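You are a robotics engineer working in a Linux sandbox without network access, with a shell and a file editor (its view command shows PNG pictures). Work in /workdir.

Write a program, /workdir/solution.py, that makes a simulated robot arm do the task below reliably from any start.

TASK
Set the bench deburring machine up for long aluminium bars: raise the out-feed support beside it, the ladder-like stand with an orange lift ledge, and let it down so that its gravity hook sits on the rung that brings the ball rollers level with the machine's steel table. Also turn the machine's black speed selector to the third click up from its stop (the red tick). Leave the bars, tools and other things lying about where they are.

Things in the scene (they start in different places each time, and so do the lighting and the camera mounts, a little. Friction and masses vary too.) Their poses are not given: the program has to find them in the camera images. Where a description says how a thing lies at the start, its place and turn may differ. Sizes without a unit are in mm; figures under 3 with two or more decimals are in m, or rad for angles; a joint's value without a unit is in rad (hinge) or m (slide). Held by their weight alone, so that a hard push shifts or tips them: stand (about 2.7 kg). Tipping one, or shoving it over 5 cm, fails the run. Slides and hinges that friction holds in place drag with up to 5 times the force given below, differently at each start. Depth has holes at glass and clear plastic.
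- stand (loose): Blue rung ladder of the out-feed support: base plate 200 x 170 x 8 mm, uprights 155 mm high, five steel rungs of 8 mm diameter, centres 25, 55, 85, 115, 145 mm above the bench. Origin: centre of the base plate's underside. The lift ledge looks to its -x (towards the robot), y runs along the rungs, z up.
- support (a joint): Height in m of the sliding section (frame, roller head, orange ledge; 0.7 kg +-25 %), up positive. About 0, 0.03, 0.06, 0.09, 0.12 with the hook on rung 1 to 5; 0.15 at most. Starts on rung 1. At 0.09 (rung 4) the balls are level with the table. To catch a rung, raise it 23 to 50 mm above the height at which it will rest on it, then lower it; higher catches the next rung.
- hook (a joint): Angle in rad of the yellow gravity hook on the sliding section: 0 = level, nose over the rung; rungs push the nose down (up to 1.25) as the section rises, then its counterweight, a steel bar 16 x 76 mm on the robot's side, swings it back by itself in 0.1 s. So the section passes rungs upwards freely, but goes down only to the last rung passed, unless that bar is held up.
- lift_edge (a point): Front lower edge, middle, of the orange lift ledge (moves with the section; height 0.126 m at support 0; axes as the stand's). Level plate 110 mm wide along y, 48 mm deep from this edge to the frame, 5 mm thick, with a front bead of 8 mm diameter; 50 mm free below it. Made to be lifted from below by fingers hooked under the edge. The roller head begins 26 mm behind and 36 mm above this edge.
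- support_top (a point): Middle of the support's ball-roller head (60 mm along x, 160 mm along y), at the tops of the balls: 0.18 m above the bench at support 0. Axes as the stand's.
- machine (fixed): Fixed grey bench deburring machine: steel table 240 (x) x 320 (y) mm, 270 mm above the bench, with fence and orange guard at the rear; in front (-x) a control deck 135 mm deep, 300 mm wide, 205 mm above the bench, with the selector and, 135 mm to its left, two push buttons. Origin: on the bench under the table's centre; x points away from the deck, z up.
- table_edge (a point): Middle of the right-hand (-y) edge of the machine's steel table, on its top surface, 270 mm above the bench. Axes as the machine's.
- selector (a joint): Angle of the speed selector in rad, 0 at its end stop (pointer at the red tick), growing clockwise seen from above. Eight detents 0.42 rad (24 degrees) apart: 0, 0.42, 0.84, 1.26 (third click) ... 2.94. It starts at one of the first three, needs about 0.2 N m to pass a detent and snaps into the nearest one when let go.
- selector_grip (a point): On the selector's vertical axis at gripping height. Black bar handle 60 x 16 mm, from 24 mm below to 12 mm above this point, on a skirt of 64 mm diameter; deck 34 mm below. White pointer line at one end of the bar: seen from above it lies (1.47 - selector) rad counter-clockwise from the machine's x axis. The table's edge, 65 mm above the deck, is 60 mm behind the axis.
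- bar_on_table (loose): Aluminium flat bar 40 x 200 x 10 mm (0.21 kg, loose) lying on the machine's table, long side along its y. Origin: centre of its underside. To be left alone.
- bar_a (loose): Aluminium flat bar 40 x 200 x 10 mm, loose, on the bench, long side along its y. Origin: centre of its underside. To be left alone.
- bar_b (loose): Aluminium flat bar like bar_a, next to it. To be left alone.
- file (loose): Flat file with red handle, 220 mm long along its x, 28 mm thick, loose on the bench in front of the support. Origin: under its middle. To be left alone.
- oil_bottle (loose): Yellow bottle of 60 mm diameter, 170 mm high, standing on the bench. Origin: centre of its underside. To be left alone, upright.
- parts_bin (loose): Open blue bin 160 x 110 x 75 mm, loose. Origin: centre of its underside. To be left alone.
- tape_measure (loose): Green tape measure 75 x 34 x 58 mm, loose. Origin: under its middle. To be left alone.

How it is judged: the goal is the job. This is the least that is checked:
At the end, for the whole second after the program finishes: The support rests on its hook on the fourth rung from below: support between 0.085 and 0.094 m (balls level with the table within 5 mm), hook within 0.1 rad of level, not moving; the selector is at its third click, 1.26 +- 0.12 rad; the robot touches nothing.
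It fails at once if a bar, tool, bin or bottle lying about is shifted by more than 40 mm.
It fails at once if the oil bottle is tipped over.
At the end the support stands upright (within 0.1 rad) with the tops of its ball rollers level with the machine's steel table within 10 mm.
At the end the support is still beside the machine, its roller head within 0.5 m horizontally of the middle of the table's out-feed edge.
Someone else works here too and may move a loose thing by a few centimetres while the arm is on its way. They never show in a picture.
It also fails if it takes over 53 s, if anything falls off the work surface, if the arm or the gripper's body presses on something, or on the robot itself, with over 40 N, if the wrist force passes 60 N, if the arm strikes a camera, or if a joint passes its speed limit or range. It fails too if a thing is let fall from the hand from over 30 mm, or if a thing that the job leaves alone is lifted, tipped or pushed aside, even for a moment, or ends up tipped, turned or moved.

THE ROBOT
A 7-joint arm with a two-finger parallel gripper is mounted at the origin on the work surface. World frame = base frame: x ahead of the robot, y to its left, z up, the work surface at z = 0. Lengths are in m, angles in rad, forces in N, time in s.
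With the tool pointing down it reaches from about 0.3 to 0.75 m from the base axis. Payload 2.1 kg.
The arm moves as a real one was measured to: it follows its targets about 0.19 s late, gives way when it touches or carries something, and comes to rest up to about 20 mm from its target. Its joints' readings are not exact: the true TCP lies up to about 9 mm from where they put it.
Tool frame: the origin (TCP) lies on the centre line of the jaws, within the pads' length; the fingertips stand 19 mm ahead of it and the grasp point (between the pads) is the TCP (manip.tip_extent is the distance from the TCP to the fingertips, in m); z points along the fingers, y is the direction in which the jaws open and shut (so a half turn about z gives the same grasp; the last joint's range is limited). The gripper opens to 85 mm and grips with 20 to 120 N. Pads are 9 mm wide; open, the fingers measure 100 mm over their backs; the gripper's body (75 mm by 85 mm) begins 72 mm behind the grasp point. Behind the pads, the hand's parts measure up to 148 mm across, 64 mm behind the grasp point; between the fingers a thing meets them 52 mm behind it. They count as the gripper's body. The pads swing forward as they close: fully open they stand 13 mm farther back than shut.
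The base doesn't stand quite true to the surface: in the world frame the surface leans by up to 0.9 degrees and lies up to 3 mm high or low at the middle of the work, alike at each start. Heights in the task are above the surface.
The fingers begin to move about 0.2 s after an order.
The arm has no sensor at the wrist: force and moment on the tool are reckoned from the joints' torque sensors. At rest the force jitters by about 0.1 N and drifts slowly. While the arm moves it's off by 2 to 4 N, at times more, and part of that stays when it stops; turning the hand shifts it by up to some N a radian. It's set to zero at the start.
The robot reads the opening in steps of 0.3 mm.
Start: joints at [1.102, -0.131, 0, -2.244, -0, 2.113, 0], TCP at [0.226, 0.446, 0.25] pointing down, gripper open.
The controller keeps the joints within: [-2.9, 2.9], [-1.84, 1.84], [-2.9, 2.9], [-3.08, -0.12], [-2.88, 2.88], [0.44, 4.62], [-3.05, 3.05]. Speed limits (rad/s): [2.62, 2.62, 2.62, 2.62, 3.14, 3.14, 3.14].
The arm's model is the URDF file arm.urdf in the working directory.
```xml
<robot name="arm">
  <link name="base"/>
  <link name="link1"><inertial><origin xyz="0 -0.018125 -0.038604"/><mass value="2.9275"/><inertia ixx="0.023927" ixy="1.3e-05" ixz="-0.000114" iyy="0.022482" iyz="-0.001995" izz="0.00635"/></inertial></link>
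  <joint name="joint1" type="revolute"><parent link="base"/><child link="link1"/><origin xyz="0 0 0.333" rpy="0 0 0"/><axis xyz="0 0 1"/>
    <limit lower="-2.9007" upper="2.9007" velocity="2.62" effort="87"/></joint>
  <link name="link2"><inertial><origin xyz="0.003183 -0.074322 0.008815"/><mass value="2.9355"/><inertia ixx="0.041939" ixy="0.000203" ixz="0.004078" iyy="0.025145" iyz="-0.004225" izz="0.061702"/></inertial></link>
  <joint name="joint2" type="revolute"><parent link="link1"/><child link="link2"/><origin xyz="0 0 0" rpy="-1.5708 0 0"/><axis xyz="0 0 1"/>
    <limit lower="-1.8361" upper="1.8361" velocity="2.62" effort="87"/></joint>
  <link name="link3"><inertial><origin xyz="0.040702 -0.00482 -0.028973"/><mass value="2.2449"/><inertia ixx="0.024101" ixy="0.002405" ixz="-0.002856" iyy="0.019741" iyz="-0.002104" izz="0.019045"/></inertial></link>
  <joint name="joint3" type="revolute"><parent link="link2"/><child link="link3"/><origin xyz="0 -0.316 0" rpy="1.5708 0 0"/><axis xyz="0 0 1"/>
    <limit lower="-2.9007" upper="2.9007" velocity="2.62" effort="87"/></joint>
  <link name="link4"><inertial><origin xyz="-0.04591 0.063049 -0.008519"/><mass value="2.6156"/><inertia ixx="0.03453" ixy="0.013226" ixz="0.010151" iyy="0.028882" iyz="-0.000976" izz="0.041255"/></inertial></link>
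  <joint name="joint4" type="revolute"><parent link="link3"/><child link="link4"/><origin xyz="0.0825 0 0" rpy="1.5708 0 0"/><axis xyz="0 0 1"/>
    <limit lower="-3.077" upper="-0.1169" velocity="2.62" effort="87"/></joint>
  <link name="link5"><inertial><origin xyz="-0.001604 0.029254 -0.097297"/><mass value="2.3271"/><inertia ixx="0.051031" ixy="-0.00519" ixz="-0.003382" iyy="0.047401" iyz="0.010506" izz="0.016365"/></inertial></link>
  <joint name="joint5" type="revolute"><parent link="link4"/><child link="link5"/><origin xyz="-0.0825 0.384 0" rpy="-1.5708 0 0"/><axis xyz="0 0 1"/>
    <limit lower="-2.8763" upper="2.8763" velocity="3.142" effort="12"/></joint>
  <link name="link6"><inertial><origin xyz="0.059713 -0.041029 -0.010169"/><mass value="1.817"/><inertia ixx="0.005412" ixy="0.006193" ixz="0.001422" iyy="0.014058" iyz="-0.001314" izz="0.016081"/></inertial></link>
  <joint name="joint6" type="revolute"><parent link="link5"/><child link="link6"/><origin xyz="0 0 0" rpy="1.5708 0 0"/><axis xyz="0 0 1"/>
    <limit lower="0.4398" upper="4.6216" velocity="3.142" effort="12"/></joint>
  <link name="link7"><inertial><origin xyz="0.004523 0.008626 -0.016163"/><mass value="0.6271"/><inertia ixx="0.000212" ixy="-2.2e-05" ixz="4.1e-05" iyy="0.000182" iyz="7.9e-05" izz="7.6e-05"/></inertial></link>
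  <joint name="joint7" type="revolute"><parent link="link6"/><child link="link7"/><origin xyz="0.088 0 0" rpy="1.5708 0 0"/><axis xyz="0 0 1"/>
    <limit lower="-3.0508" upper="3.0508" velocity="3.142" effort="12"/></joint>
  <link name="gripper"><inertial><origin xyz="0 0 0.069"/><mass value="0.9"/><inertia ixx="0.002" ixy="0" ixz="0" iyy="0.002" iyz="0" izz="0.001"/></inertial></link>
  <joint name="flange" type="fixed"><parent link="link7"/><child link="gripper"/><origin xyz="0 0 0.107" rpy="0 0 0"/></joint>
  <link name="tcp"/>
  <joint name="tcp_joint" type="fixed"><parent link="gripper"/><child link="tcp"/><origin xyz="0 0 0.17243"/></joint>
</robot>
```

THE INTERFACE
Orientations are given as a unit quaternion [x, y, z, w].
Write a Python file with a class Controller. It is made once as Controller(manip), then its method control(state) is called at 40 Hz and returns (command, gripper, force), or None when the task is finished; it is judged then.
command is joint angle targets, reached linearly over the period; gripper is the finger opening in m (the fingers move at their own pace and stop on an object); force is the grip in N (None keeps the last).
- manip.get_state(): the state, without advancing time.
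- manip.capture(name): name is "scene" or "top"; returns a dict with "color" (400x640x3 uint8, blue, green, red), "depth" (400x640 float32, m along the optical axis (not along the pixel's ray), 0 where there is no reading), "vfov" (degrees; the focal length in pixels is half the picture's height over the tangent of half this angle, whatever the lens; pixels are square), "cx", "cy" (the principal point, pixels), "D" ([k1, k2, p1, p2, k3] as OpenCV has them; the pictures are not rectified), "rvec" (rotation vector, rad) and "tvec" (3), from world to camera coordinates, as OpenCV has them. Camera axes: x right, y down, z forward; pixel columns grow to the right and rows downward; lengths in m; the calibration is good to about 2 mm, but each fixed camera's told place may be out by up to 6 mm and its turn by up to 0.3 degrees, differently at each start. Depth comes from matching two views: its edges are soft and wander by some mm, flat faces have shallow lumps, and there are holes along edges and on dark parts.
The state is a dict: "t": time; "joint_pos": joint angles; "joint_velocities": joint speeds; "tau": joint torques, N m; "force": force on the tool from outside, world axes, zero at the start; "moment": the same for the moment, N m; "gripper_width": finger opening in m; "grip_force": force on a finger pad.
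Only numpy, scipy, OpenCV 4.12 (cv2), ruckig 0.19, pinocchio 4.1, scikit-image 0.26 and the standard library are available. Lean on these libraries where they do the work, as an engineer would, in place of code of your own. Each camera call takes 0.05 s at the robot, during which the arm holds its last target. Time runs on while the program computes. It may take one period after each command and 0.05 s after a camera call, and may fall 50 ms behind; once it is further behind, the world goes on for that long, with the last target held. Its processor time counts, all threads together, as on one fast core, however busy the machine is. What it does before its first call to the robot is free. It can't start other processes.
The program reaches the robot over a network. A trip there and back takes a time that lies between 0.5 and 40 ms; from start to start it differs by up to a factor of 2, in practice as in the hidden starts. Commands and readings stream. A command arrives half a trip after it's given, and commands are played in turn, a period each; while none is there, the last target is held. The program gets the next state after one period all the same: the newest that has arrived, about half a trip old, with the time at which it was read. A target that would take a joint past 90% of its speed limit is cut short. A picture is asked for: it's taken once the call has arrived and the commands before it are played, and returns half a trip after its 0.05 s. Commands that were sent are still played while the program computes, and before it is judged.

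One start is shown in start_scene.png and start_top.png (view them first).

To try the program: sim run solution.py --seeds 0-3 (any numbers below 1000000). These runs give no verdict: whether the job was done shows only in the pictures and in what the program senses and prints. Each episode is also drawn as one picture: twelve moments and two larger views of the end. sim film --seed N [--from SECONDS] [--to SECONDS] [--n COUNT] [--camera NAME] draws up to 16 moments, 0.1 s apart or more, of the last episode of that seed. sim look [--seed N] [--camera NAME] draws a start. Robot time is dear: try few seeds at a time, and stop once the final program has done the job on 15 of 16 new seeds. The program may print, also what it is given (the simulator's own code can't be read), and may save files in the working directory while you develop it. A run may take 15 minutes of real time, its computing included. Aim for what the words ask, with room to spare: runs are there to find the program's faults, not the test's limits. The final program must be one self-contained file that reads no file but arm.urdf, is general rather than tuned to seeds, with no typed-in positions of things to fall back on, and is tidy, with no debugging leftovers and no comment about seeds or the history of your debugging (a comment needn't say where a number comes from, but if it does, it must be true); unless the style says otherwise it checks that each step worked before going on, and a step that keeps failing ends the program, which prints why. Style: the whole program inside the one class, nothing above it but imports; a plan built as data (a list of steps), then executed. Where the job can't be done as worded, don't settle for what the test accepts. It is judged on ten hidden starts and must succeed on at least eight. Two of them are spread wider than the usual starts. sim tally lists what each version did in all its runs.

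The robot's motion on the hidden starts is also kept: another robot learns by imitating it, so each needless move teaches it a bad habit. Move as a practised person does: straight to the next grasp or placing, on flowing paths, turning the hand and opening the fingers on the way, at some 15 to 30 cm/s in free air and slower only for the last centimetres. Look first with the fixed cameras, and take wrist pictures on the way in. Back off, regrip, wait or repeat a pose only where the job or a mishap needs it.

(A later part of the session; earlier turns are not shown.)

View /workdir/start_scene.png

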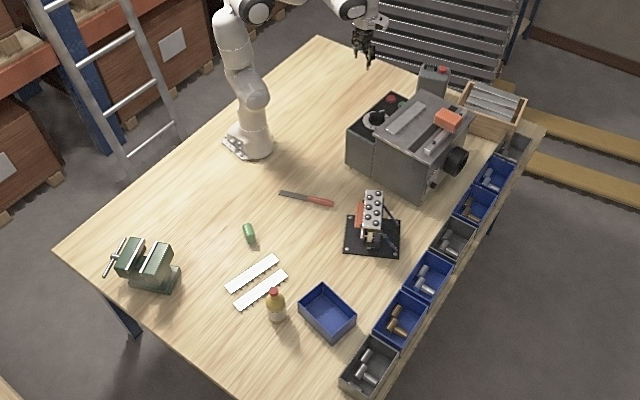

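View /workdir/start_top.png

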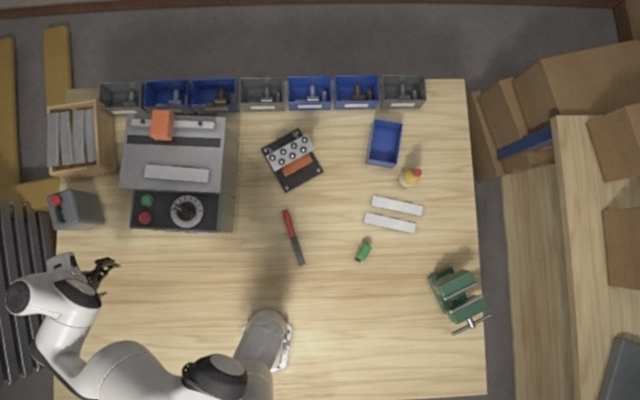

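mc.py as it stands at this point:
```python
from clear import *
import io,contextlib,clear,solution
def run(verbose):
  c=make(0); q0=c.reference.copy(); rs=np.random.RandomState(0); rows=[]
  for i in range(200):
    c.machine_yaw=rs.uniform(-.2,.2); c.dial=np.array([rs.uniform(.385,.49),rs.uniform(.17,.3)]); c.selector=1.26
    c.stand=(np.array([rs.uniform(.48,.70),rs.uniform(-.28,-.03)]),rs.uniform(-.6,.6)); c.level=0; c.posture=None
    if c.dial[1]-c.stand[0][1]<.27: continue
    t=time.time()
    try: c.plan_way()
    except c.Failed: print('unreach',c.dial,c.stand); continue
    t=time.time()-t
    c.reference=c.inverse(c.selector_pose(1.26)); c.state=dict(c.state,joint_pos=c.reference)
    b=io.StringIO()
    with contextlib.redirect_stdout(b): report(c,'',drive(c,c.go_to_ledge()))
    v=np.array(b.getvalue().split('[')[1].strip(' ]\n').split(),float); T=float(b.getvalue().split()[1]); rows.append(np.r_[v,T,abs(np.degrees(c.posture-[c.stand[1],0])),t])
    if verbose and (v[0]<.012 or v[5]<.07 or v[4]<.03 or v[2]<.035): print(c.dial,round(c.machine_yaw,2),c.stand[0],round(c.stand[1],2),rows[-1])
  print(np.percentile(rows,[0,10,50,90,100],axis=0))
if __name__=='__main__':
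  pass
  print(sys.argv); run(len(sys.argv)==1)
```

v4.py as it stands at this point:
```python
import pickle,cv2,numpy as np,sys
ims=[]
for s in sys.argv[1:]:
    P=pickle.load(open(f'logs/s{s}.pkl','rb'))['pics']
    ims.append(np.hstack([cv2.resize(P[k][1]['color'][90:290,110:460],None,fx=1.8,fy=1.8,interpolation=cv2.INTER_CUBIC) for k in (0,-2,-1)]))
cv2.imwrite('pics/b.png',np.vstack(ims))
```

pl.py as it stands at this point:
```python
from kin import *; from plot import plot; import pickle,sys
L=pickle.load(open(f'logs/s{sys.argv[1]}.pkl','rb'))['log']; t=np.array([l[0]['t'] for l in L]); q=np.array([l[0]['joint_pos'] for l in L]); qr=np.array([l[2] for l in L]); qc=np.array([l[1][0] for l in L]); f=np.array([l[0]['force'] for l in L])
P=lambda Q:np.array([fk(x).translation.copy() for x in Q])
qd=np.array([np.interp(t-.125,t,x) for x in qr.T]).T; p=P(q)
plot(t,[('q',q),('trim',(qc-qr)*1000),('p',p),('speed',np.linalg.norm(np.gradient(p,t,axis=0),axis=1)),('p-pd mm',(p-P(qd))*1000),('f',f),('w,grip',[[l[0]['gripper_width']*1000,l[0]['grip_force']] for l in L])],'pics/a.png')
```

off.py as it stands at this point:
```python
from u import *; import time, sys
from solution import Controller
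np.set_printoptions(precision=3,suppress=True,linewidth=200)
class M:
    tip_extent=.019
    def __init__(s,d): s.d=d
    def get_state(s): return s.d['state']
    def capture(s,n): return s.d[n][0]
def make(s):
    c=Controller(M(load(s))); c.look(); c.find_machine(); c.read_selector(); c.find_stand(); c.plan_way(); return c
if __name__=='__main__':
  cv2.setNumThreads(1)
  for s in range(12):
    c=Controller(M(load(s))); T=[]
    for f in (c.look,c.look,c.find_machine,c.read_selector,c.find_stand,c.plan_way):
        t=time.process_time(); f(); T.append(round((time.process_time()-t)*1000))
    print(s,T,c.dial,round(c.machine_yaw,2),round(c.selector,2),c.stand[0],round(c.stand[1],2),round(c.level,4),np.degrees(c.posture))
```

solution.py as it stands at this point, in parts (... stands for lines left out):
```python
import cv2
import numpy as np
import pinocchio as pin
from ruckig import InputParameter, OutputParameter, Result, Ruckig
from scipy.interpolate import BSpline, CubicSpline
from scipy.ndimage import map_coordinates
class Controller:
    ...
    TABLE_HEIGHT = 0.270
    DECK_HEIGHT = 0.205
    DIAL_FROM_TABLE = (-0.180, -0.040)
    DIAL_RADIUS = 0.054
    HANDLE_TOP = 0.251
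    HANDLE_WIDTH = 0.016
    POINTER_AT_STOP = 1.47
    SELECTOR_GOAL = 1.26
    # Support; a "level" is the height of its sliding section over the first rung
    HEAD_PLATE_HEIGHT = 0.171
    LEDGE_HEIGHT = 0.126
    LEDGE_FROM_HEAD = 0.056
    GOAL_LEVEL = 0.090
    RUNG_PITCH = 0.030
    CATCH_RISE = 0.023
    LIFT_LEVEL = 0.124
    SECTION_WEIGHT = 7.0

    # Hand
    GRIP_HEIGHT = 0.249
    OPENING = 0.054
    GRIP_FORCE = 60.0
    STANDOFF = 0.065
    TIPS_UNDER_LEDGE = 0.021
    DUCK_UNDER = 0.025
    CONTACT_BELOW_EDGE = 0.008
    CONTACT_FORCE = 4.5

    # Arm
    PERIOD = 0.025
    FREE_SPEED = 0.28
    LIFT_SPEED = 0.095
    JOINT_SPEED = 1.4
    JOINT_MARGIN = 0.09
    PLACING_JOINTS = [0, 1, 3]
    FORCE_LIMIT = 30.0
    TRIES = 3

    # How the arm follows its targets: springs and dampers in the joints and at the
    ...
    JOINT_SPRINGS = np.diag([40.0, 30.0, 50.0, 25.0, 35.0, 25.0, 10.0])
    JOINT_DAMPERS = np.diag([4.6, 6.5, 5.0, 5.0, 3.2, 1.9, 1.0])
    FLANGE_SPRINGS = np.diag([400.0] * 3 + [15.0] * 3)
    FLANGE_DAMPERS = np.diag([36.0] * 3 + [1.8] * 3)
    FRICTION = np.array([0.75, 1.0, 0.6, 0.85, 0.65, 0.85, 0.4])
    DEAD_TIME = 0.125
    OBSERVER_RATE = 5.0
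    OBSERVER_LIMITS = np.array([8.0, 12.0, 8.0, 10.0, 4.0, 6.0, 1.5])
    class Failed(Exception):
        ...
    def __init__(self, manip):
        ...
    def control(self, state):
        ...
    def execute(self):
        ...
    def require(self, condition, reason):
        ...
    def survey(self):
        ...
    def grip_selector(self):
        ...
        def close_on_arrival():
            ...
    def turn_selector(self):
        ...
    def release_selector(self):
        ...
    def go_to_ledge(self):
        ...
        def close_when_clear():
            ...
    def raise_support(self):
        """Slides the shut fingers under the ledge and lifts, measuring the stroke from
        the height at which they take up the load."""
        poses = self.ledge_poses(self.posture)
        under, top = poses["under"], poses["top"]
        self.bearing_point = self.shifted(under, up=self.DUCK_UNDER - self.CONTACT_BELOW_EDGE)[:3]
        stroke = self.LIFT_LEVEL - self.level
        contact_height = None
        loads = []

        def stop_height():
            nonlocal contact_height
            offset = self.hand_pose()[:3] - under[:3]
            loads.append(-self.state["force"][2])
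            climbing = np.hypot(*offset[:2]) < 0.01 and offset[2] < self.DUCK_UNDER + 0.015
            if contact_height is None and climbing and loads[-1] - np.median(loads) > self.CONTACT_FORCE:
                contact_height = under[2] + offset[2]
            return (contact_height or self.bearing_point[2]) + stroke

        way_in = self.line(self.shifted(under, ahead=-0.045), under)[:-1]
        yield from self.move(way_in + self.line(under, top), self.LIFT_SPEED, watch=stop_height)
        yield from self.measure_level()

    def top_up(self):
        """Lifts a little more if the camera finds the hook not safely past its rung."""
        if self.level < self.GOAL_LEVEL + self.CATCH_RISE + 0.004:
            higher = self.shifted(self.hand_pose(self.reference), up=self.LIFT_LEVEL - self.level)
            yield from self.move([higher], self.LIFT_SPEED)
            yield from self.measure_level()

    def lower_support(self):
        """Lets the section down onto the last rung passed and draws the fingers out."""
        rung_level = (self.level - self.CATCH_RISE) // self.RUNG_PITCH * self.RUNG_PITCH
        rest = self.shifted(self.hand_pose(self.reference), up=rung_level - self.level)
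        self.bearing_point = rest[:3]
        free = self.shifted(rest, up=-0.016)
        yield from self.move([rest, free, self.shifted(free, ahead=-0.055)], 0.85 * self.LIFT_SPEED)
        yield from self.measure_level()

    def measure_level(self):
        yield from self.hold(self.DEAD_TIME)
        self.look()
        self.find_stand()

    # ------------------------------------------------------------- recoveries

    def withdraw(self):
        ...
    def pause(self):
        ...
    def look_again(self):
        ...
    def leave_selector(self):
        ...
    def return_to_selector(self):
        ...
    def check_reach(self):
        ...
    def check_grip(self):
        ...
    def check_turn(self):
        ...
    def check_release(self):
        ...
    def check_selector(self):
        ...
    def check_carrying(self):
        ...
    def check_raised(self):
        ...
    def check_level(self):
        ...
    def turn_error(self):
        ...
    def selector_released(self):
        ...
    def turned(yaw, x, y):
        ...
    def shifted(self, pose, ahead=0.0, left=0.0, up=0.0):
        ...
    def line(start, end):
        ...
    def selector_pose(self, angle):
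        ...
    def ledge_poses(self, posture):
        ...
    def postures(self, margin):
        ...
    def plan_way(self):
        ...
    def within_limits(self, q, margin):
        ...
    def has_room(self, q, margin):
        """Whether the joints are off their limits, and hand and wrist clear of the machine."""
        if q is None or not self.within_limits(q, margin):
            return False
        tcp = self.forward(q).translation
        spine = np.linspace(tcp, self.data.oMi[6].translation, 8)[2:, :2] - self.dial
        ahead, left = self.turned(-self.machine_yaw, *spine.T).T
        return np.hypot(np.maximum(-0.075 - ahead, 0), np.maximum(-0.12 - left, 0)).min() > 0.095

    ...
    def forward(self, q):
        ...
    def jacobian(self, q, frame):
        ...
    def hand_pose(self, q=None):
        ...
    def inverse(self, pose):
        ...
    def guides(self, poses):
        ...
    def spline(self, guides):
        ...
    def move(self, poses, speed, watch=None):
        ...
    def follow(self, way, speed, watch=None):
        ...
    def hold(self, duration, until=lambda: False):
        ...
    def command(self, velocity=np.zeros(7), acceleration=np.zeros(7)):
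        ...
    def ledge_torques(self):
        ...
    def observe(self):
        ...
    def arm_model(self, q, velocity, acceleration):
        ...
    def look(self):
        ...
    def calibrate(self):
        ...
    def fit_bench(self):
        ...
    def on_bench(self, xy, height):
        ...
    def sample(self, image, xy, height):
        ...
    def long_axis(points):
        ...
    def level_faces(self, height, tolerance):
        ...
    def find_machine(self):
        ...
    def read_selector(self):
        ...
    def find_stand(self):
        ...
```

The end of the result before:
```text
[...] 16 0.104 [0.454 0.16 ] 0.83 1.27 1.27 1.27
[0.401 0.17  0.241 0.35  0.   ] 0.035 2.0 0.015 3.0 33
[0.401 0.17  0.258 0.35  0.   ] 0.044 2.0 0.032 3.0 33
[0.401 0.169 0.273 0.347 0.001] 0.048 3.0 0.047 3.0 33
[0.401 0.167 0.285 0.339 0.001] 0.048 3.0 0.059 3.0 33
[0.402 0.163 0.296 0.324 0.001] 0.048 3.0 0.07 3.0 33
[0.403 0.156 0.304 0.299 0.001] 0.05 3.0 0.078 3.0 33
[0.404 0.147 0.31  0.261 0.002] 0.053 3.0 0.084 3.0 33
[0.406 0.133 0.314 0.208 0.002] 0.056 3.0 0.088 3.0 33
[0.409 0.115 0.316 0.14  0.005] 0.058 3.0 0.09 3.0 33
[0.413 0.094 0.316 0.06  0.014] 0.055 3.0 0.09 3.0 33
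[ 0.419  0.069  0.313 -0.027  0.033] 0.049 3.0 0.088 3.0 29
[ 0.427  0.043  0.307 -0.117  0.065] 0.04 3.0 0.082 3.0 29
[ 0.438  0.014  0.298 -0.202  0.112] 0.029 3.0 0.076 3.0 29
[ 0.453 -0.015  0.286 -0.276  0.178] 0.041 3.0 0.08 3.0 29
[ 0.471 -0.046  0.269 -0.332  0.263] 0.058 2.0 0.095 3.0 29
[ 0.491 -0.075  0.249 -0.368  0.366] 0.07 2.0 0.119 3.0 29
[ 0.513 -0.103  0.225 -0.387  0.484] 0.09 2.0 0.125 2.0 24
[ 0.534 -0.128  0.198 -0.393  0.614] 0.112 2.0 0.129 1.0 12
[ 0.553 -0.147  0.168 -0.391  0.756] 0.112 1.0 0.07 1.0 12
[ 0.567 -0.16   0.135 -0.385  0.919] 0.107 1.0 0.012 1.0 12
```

```bash
cd /workdir; python3 - <<'E'
s=open('solution.py').read()
def rep(a,b,n=1):
    global s
    assert s.count(a)>=1,a
    s=s.replace(a,b)
rep('''        return np.hypot(np.maximum(-0.075 - ahead, 0), np.maximum(-0.12 - left, 0)).min() > 0.095
''','''        from_deck = np.hypot(np.maximum(-0.075 - ahead, 0), np.maximum(-0.12 - left, 0))
        return np.all(from_deck > np.linspace(0.085, 0.135, len(spine)))
''')
rep('JOINT_SPEED = 1.4','JOINT_SPEED = 1.6')
rep('''        yield from self.move([rest, free, self.shifted(free, ahead=-0.055)], 0.85 * self.LIFT_SPEED)
''','''        way_out = [self.shifted(free, ahead=-0.01), self.shifted(free, ahead=-0.055)]
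        yield from self.move([rest, free, *way_out], 0.85 * self.LIFT_SPEED)
''')
rep('''    def measure_level(self):
        yield from self.hold(self.DEAD_TIME)
''','''    def measure_level(self):
''')
rep('yield from self.measure_level()','self.measure_level()')
rep('LIFT_LEVEL = 0.124','LIFT_LEVEL = 0.123')
open('solution.py','w').write(s)
E
OMP_NUM_THREADS=1 python3 mc.py
t(){ cat solution.py devtail.py > dev.py; printf '%s\n' "_B2=Controller" "class Controller(_B2):" "$2" >> dev.py; echo "== $3"; sim run dev.py --seeds $1-$1; mv logs/r*.pkl logs/s$3.pkl; }
t 1 "    def survey(s):
        super().survey(); s.posture=np.array([s.stand[1]+np.radians(50),np.radians(62)])" skew
t 3 "    def find_stand(s):
        super().find_stand()
        if len(s.pics)<=2: s.stand=(s.stand[0]+[.025,.02],s.stand[1])" early
t 5 "    def find_stand(s):
        super().find_stand()
        if len(s.pics)<=3: s.stand=(s.stand[0]+s.turned(s.stand[1],-.035,0.),s.stand[1])" miss
t 7 "    def find_stand(s):
        super().find_stand()
        if len(s.pics)<=3: s.stand=(s.stand[0]+s.turned(s.stand[1],.03,0.),s.stand[1])" deep
t 8 "    def raise_support(s):
        s.LIFT_LEVEL=.104; yield from super().raise_support(); s.LIFT_LEVEL=.123" short
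python3 v4.py skew early miss deep short; python3 pl.py skew
```

View /workdir/pics/b.png

View /workdir/pics/a.png

```text
['mc.py']
[0.482 0.179] 0.03 [ 0.499 -0.275] 0.4 [ 0.015  0.016  0.031  0.093  0.075  0.229  3.5    0.    62.     0.008]
[0.423 0.244] -0.07 [ 0.576 -0.033] -0.48 [ 0.015  0.016  0.029  0.105  0.052  0.118  3.3   45.    62.     0.036]
[0.395 0.279] 0.13 [ 0.501 -0.036] -0.04 [ 0.015  0.016  0.026  0.1    0.029  0.092  3.7   50.    62.     0.112]
unreach [0.387 0.278] (array([ 0.481, -0.111]), -0.27599043216940217)
[0.462 0.203] 0.18 [ 0.527 -0.15 ] -0.57 [ 0.015  0.016  0.029  0.106  0.053  0.126  3.5   45.    62.     0.029]
[0.416 0.201] 0.18 [ 0.502 -0.276] 0.52 [ 0.015  0.016  0.031  0.091  0.066  0.19   3.6    0.    62.     0.007]
[0.452 0.218] -0.0 [ 0.51  -0.074] -0.37 [ 0.015  0.016  0.026  0.106  0.035  0.101  3.5   50.    62.     0.038]
unreach [0.391 0.264] (array([ 0.483, -0.087]), -0.42366402551954996)
[0.453 0.248] -0.2 [ 0.61  -0.039] -0.58 [ 0.015  0.016  0.032  0.105  0.077  0.114  3.3   40.    62.     0.016]
[0.47  0.236] 0.08 [ 0.553 -0.082] -0.48 [ 0.015  0.016  0.029  0.106  0.051  0.128  3.4   45.    62.     0.028]
unreach [0.472 0.264] (array([ 0.488, -0.087]), -0.3397556998907512)
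[0.404 0.299] -0.0 [ 0.508 -0.162] -0.52 [ 0.015  0.016  0.029  0.106  0.042  0.111  3.7   45.    62.     0.04 ]
[0.386 0.233] -0.09 [ 0.536 -0.074] -0.32 [ 0.015  0.016  0.032  0.106  0.047  0.116  3.4   40.    62.     0.026]
[[ 0.014  0.016  0.026  0.09   0.029  0.091  2.9    0.    62.     0.006]
 [ 0.015  0.016  0.038  0.093  0.044  0.099  3.     0.    62.     0.006]
 [ 0.015  0.016  0.048  0.105  0.082  0.182  3.4    0.    62.     0.007]
 [ 0.015  0.016  0.048  0.106  0.155  0.366  3.7   28.5   62.     0.026]
 [ 0.015  0.016  0.048  0.107  0.2    0.467  4.2   50.    62.     0.112]]
== skew
seed 1: ran (20.34 s)
  peaks (forces smoothed over 0.04 s; joint_speed as a share of its limit): {'wrist_N': 13.01, 'joint_speed': 0.52}
  printed:
      t 0.00 selector -0.03
      t 0.00 stand [610. -53.] yaw -0.07 level 0.3 tcpz 249.4 edgez 119.3
      t 3.66 stand [610. -52.] yaw -0.07 level -0.8 tcpz 244.9 edgez 118.2
      t 7.15 selector 1.34
      t 7.15 stand [611. -54.] yaw -0.06 level -0.7 tcpz 102.3 edgez 118.3
      t 9.88 stand [  695. -1339.] yaw 1.52 level 25.5 tcpz 219.0 edgez 146.5
    raise support: the support is not on the fingers, it stands at 25 mm
      t 11.39 stand [615. -50.] yaw -0.04 level 89.1 tcpz 217.0 edgez 208.1
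      t 13.56 stand [  694. -1339.] yaw 1.53 level 25.7 tcpz 236.1 edgez 146.7
    raise support: the support is not on the fingers, it stands at 26 mm
      t 15.07 stand [617. -50.] yaw -0.05 level 89.4 tcpz 235.7 edgez 208.3
      t 17.45 stand [  693. -1340.] yaw 1.50 level 25.5 tcpz 235.7 edgez 146.6
    raise support: the support is not on the fingers, it stands at 26 mm
    Giving up: 'raise support' failed 3 times.
      posture [46. 62.]
seed 1 drawn, picture: /workdir/pics/film_26_1.png
1 run
== early
seed 3: ran (13.74 s, 0.07 s of it while the program computed)
  peaks (forces smoothed over 0.04 s; joint_speed as a share of its limit): {'wrist_N': 14.37, 'joint_speed': 0.53}
  printed:
      t 0.00 selector 0.03
      t 0.00 stand [ 543. -225.] yaw -0.28 level -0.3 tcpz 249.4 edgez 127.5
      t 3.74 stand [ 542. -226.] yaw -0.29 level -1.4 tcpz 246.8 edgez 126.4
      t 7.65 selector 1.30
      t 7.65 stand [ 545. -227.] yaw -0.24 level -0.6 tcpz 109.3 edgez 127.1
      t 10.43 stand [ 544. -222.] yaw -0.31 level 124.9 tcpz 241.8 edgez 252.6
      t 12.34 stand [ 543. -224.] yaw -0.27 level 88.1 tcpz 188.4 edgez 215.9
    Done: selector at 1.30 rad, support at 88 mm.
      posture [-11.  62.]
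seed 3 drawn, picture: /workdir/pics/film_27_3.png
1 run
== miss
seed 5: ran (22.12 s)
  peaks (forces smoothed over 0.04 s; joint_speed as a share of its limit): {'wrist_N': 12.86, 'joint_speed': 0.46}
  printed:
      t 0.00 selector 0.87
      t 0.00 stand [ 628. -253.] yaw -0.52 level -2.2 tcpz 249.4 edgez 118.4
      t 3.07 stand [ 626. -251.] yaw -0.49 level -2.6 tcpz 241.5 edgez 118.0
      t 6.55 selector 1.29
      t 6.55 stand [ 628. -253.] yaw -0.51 level -1.6 tcpz 101.1 edgez 119.0
      t 9.41 stand [ 629. -253.] yaw -0.49 level -2.6 tcpz 235.9 edgez 118.0
    raise support: the support is not on the fingers, it stands at -3 mm
      t 10.93 stand [ 626. -255.] yaw -0.48 level -2.6 tcpz 236.1 edgez 118.0
      t 15.11 stand [  679. -1345.] yaw -1.54 level 25.1 tcpz 247.3 edgez 152.7
    raise support: the support is not on the fingers, it stands at 25 mm
      t 16.63 stand [ 626. -251.] yaw -0.50 level 89.3 tcpz 246.4 edgez 209.9
      t 18.89 stand [ 624. -251.] yaw -0.52 level 119.6 tcpz 239.8 edgez 240.2
      t 20.73 stand [ 628. -252.] yaw -0.51 level 87.9 tcpz 197.7 edgez 208.5
    Done: selector at 1.29 rad, support at 88 mm.
      posture [-30.  62.]
seed 5 drawn, picture: /workdir/pics/film_28_5.png
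1 run
== deep
seed 7: ran (12.7 s, 0.05 s of it while the program computed)
  peaks (forces smoothed over 0.04 s; joint_speed as a share of its limit): {'wrist_N': 13.48, 'joint_speed': 0.49}
  printed:
      t 0.00 selector 0.44
      t 0.00 stand [622. -49.] yaw -0.03 level -0.4 tcpz 249.3 edgez 118.5
      t 3.43 stand [622. -46.] yaw -0.05 level -0.3 tcpz 241.4 edgez 118.6
      t 6.68 selector 1.30
      t 6.68 stand [621. -46.] yaw -0.04 level -0.1 tcpz 102.3 edgez 118.8
      t 9.43 stand [623. -41.] yaw -0.05 level 125.5 tcpz 229.1 edgez 244.4
      t 11.32 stand [624. -44.] yaw -0.06 level 90.6 tcpz 175.5 edgez 209.6
    Done: selector at 1.30 rad, support at 91 mm.
      posture [-1. 62.]
seed 7 drawn, picture: /workdir/pics/film_29_7.png
1 run
== short
seed 8: ran (20.32 s, 0.06 s of it while the program computed)
  peaks (forces smoothed over 0.04 s; joint_speed as a share of its limit): {'wrist_N': 12.98, 'joint_speed': 0.52}
  printed:
      t 0.00 selector 0.36
      t 0.00 stand [ 584. -176.] yaw -0.07 level -0.5 tcpz 249.4 edgez 122.3
      t 3.64 stand [ 581. -178.] yaw -0.05 level -0.9 tcpz 244.5 edgez 121.9
      t 7.06 selector 1.24
      t 7.06 stand [ 583. -178.] yaw -0.08 level -1.0 tcpz 105.7 edgez 121.8
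      t 9.73 stand [  683. -1355.] yaw -1.55 level 26.4 tcpz 225.1 edgez 156.9
    raise support: the support is not on the fingers, it stands at 26 mm
      t 11.25 stand [ 583. -174.] yaw -0.07 level 90.2 tcpz 225.0 edgez 213.0
      t 12.97 stand [  685. -1356.] yaw -1.56 level 27.4 tcpz 216.9 edgez 157.9
    raise support: the support is not on the fingers, it stands at 27 mm
      t 14.48 stand [ 582. -178.] yaw -0.05 level 90.5 tcpz 221.5 edgez 213.4
      t 16.20 stand [ 581. -175.] yaw -0.08 level 102.3 tcpz 217.4 edgez 225.2
      t 17.07 stand [ 581. -174.] yaw -0.09 level 123.2 tcpz 238.1 edgez 246.0
      t 18.94 stand [ 581. -177.] yaw -0.06 level 90.5 tcpz 190.9 edgez 213.3
    Done: selector at 1.24 rad, support at 90 mm.
      posture [-4. 62.]
seed 8 drawn, picture: /workdir/pics/film_30_8.png
1 run
```

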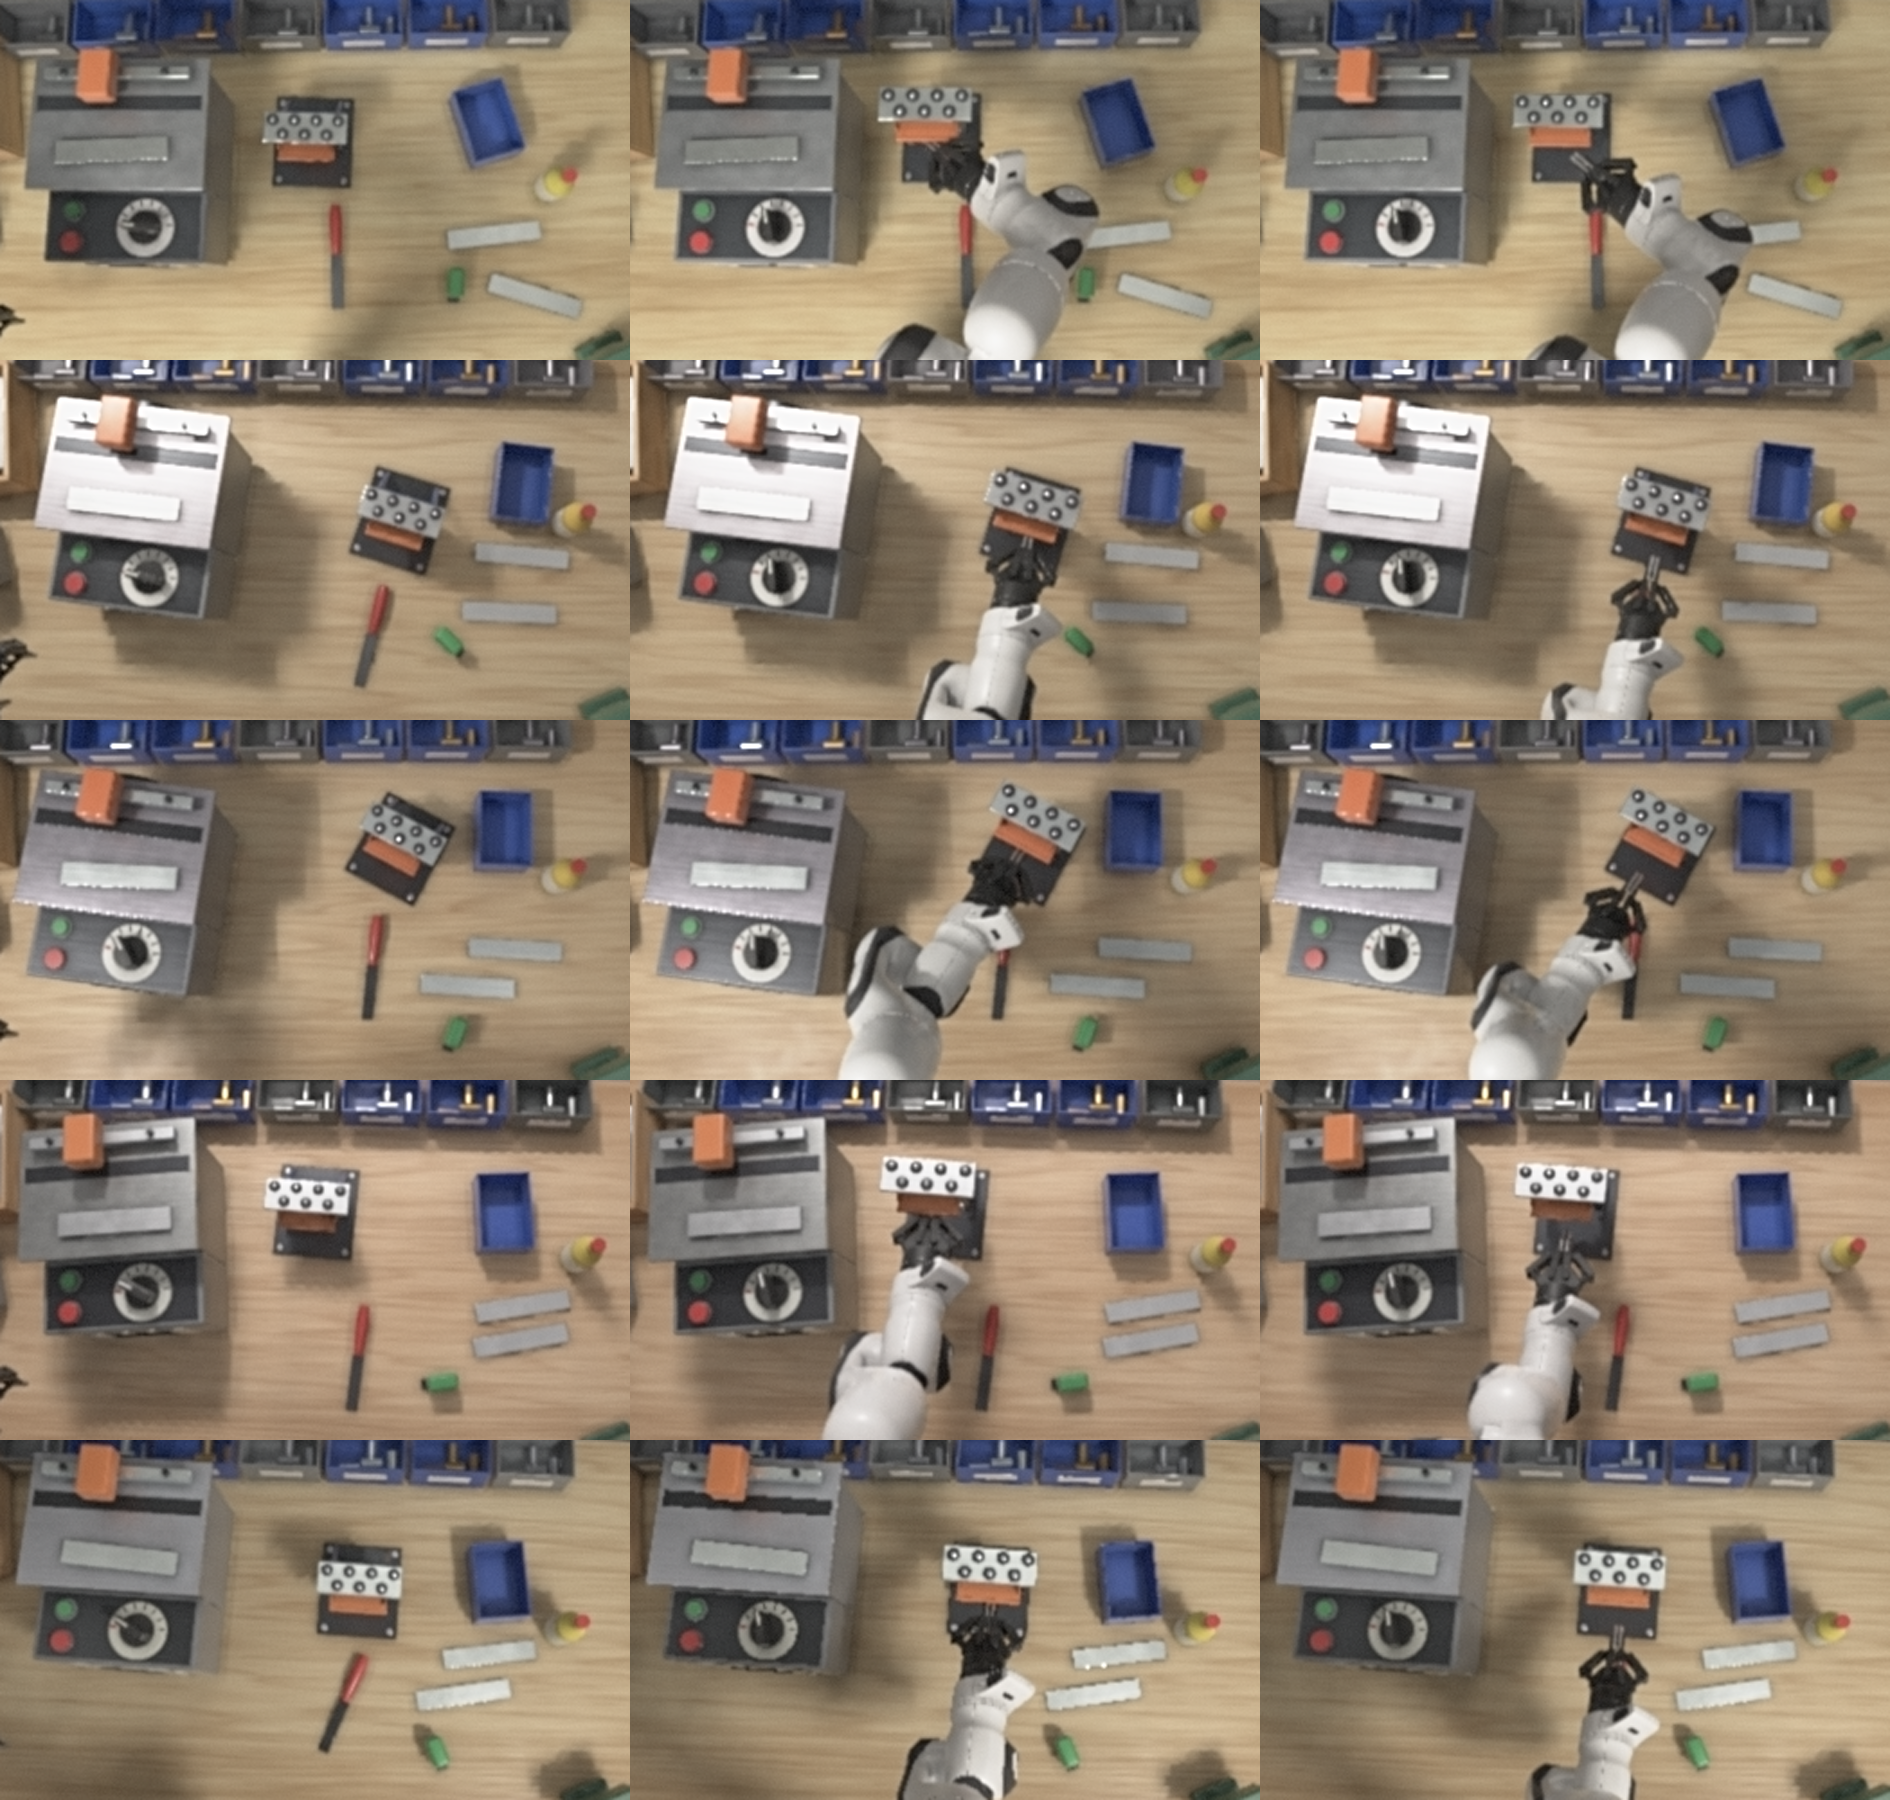

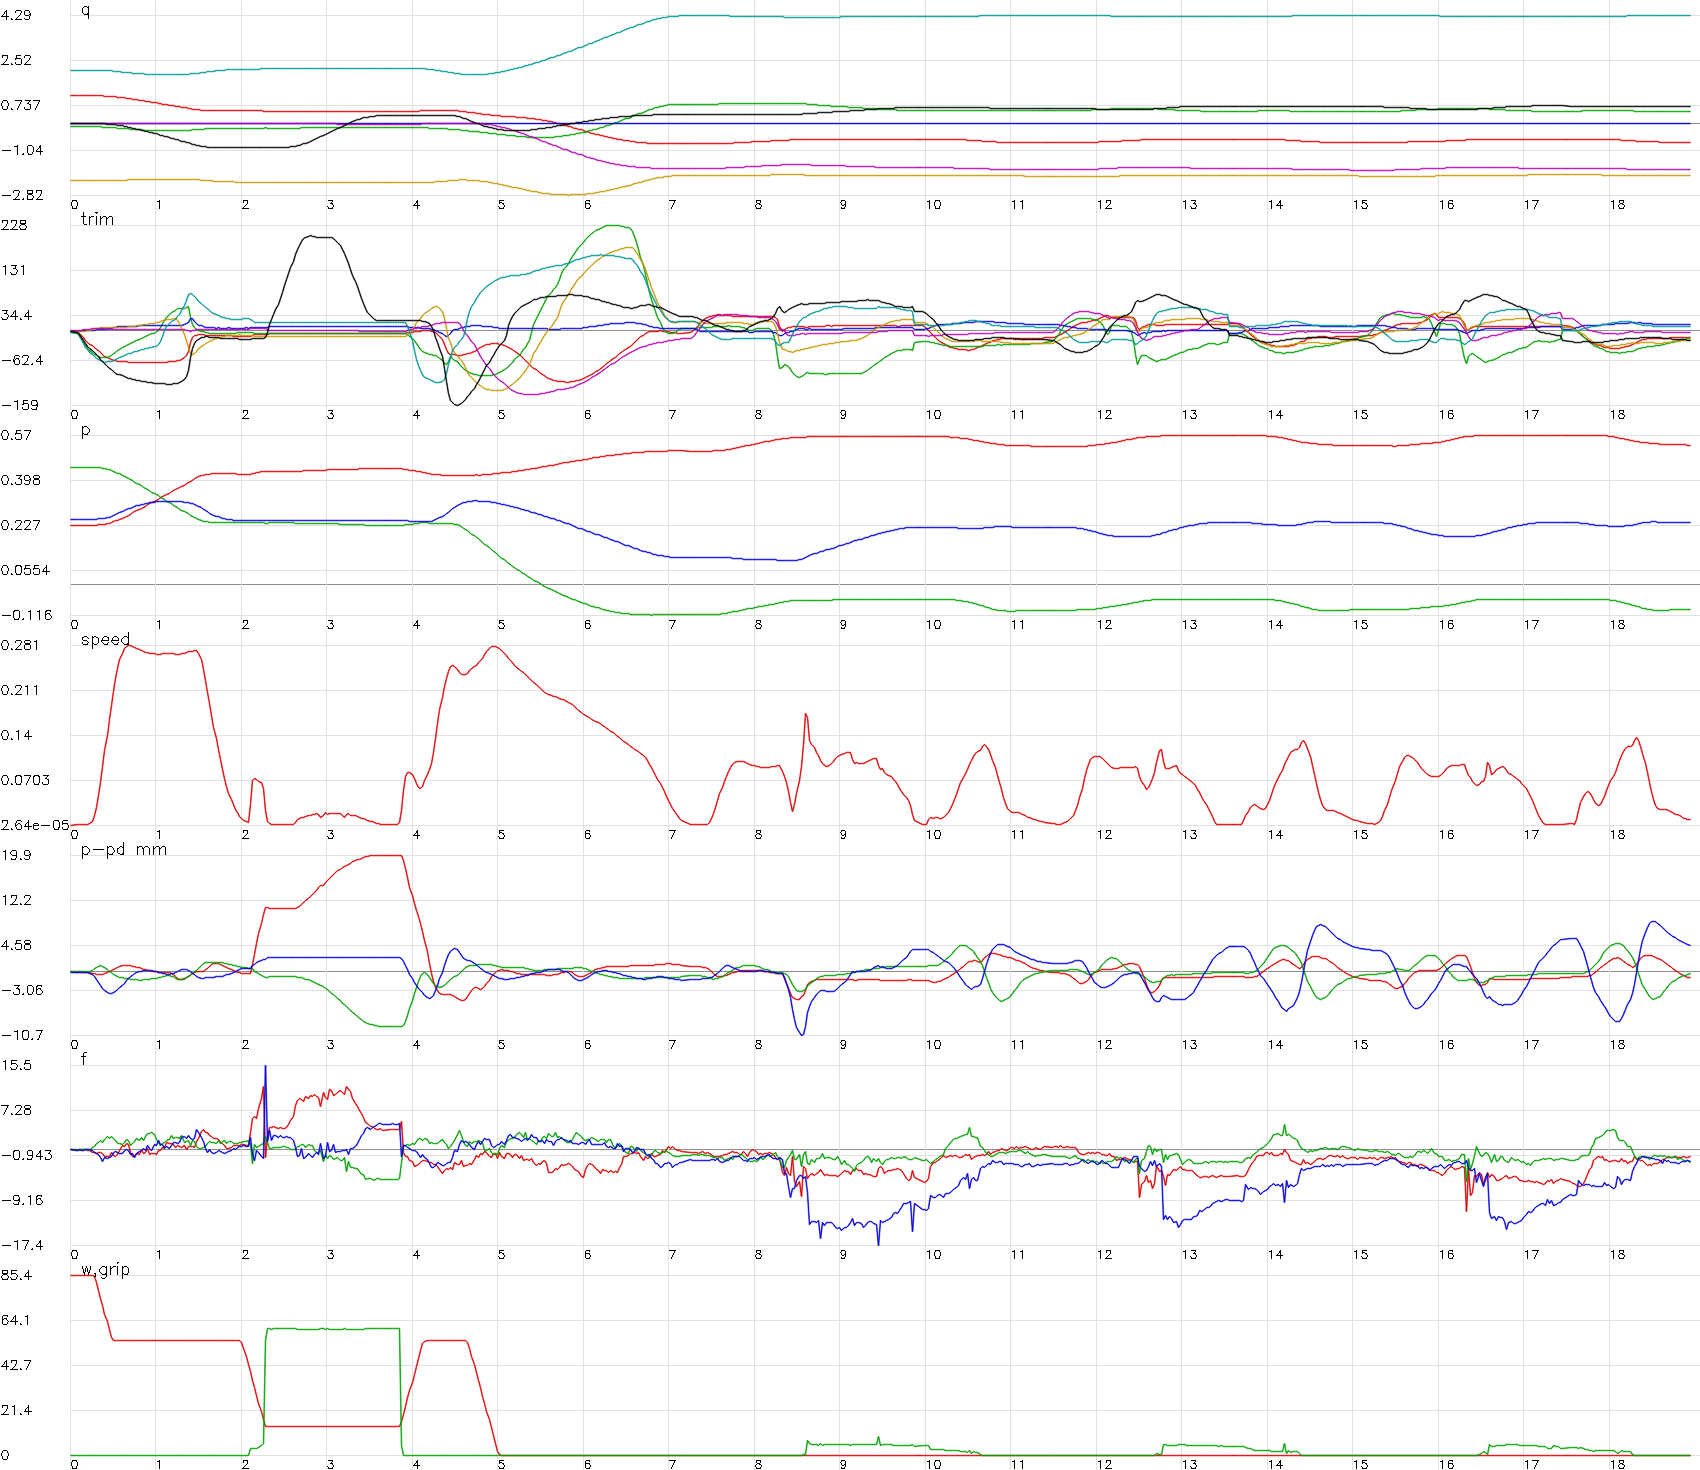

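```bash
cd /workdir; cat > v6.py <<'E'
from off import *
import glob
c=make(0)
for fn in sorted(glob.glob('logs/s*.pkl')):
    L=pickle.load(open(fn,'rb'))['log']; g=np.array([l[0]['grip_force']>40 for l in L]); i=np.argmax(g); j=i+np.argmin(g[i:])-1
    A=[];b=[]
    for k in (i+2,j-1):
        p=c.hand_pose(L[k][0]['joint_pos']); r=c.hand_pose(L[k][2]); n=c.turned(p[3],0.,1.); A.append(n); b.append(n@(p-r)[:2]*1000)
    print(fn,'lateral',np.array(b).round(1),'turn %.2f'%np.arccos(A[0]@A[1]),'e',np.linalg.solve(A,b).round(0),'end heading err %.3f'%(p[3]-r[3]))
E
python3 v6.py
```

```text
logs/s0.pkl lateral [-3.6 -5. ] turn 0.43 e [-1. -5.] end heading err -0.005
logs/s11.pkl lateral [-5.8  1.6] turn 0.64 e [12.  3.] end heading err -0.005
logs/s12.pkl lateral [-6.1 -5.3] turn 0.41 e [ 4. -5.] end heading err -0.009
logs/s13.pkl lateral [-4.4 -4.2] turn 0.29 e [ 2. -4.] end heading err -0.008
logs/s14.pkl lateral [-10.1  -5.9] turn 0.86 e [10. -4.] end heading err -0.005
logs/s15.pkl lateral [-5.8 -3.7] turn 0.40 e [ 7. -3.] end heading err -0.008
logs/s16.pkl lateral [-3.7 -0.4] turn 0.42 e [8. 2.] end heading err 0.001
logs/s2.pkl lateral [-3.5 -4.8] turn 0.49 e [-1. -5.] end heading err -0.005
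logs/s4.pkl lateral [-7.1 -2.6] turn 0.84 e [ 7. -2.] end heading err -0.011
logs/s6.pkl lateral [-9.3 -0.5] turn 1.27 e [10.  1.] end heading err -0.004
logs/sdeep.pkl lateral [-7.7 -4.1] turn 0.82 e [ 8. -2.] end heading err -0.003
logs/searly.pkl lateral [-4.2  1.1] turn 1.25 e [5. 2.] end heading err -0.013
logs/smiss.pkl lateral [-4.7 -3.3] turn 0.39 e [ 5. -3.] end heading err -0.008
logs/sshort.pkl lateral [-2.7 -0.3] turn 0.89 e [3. 0.] end heading err 0.010
logs/sskew.pkl lateral [-10.8 -12.7] turn 1.26 e [  9. -11.] end heading err -0.005
```

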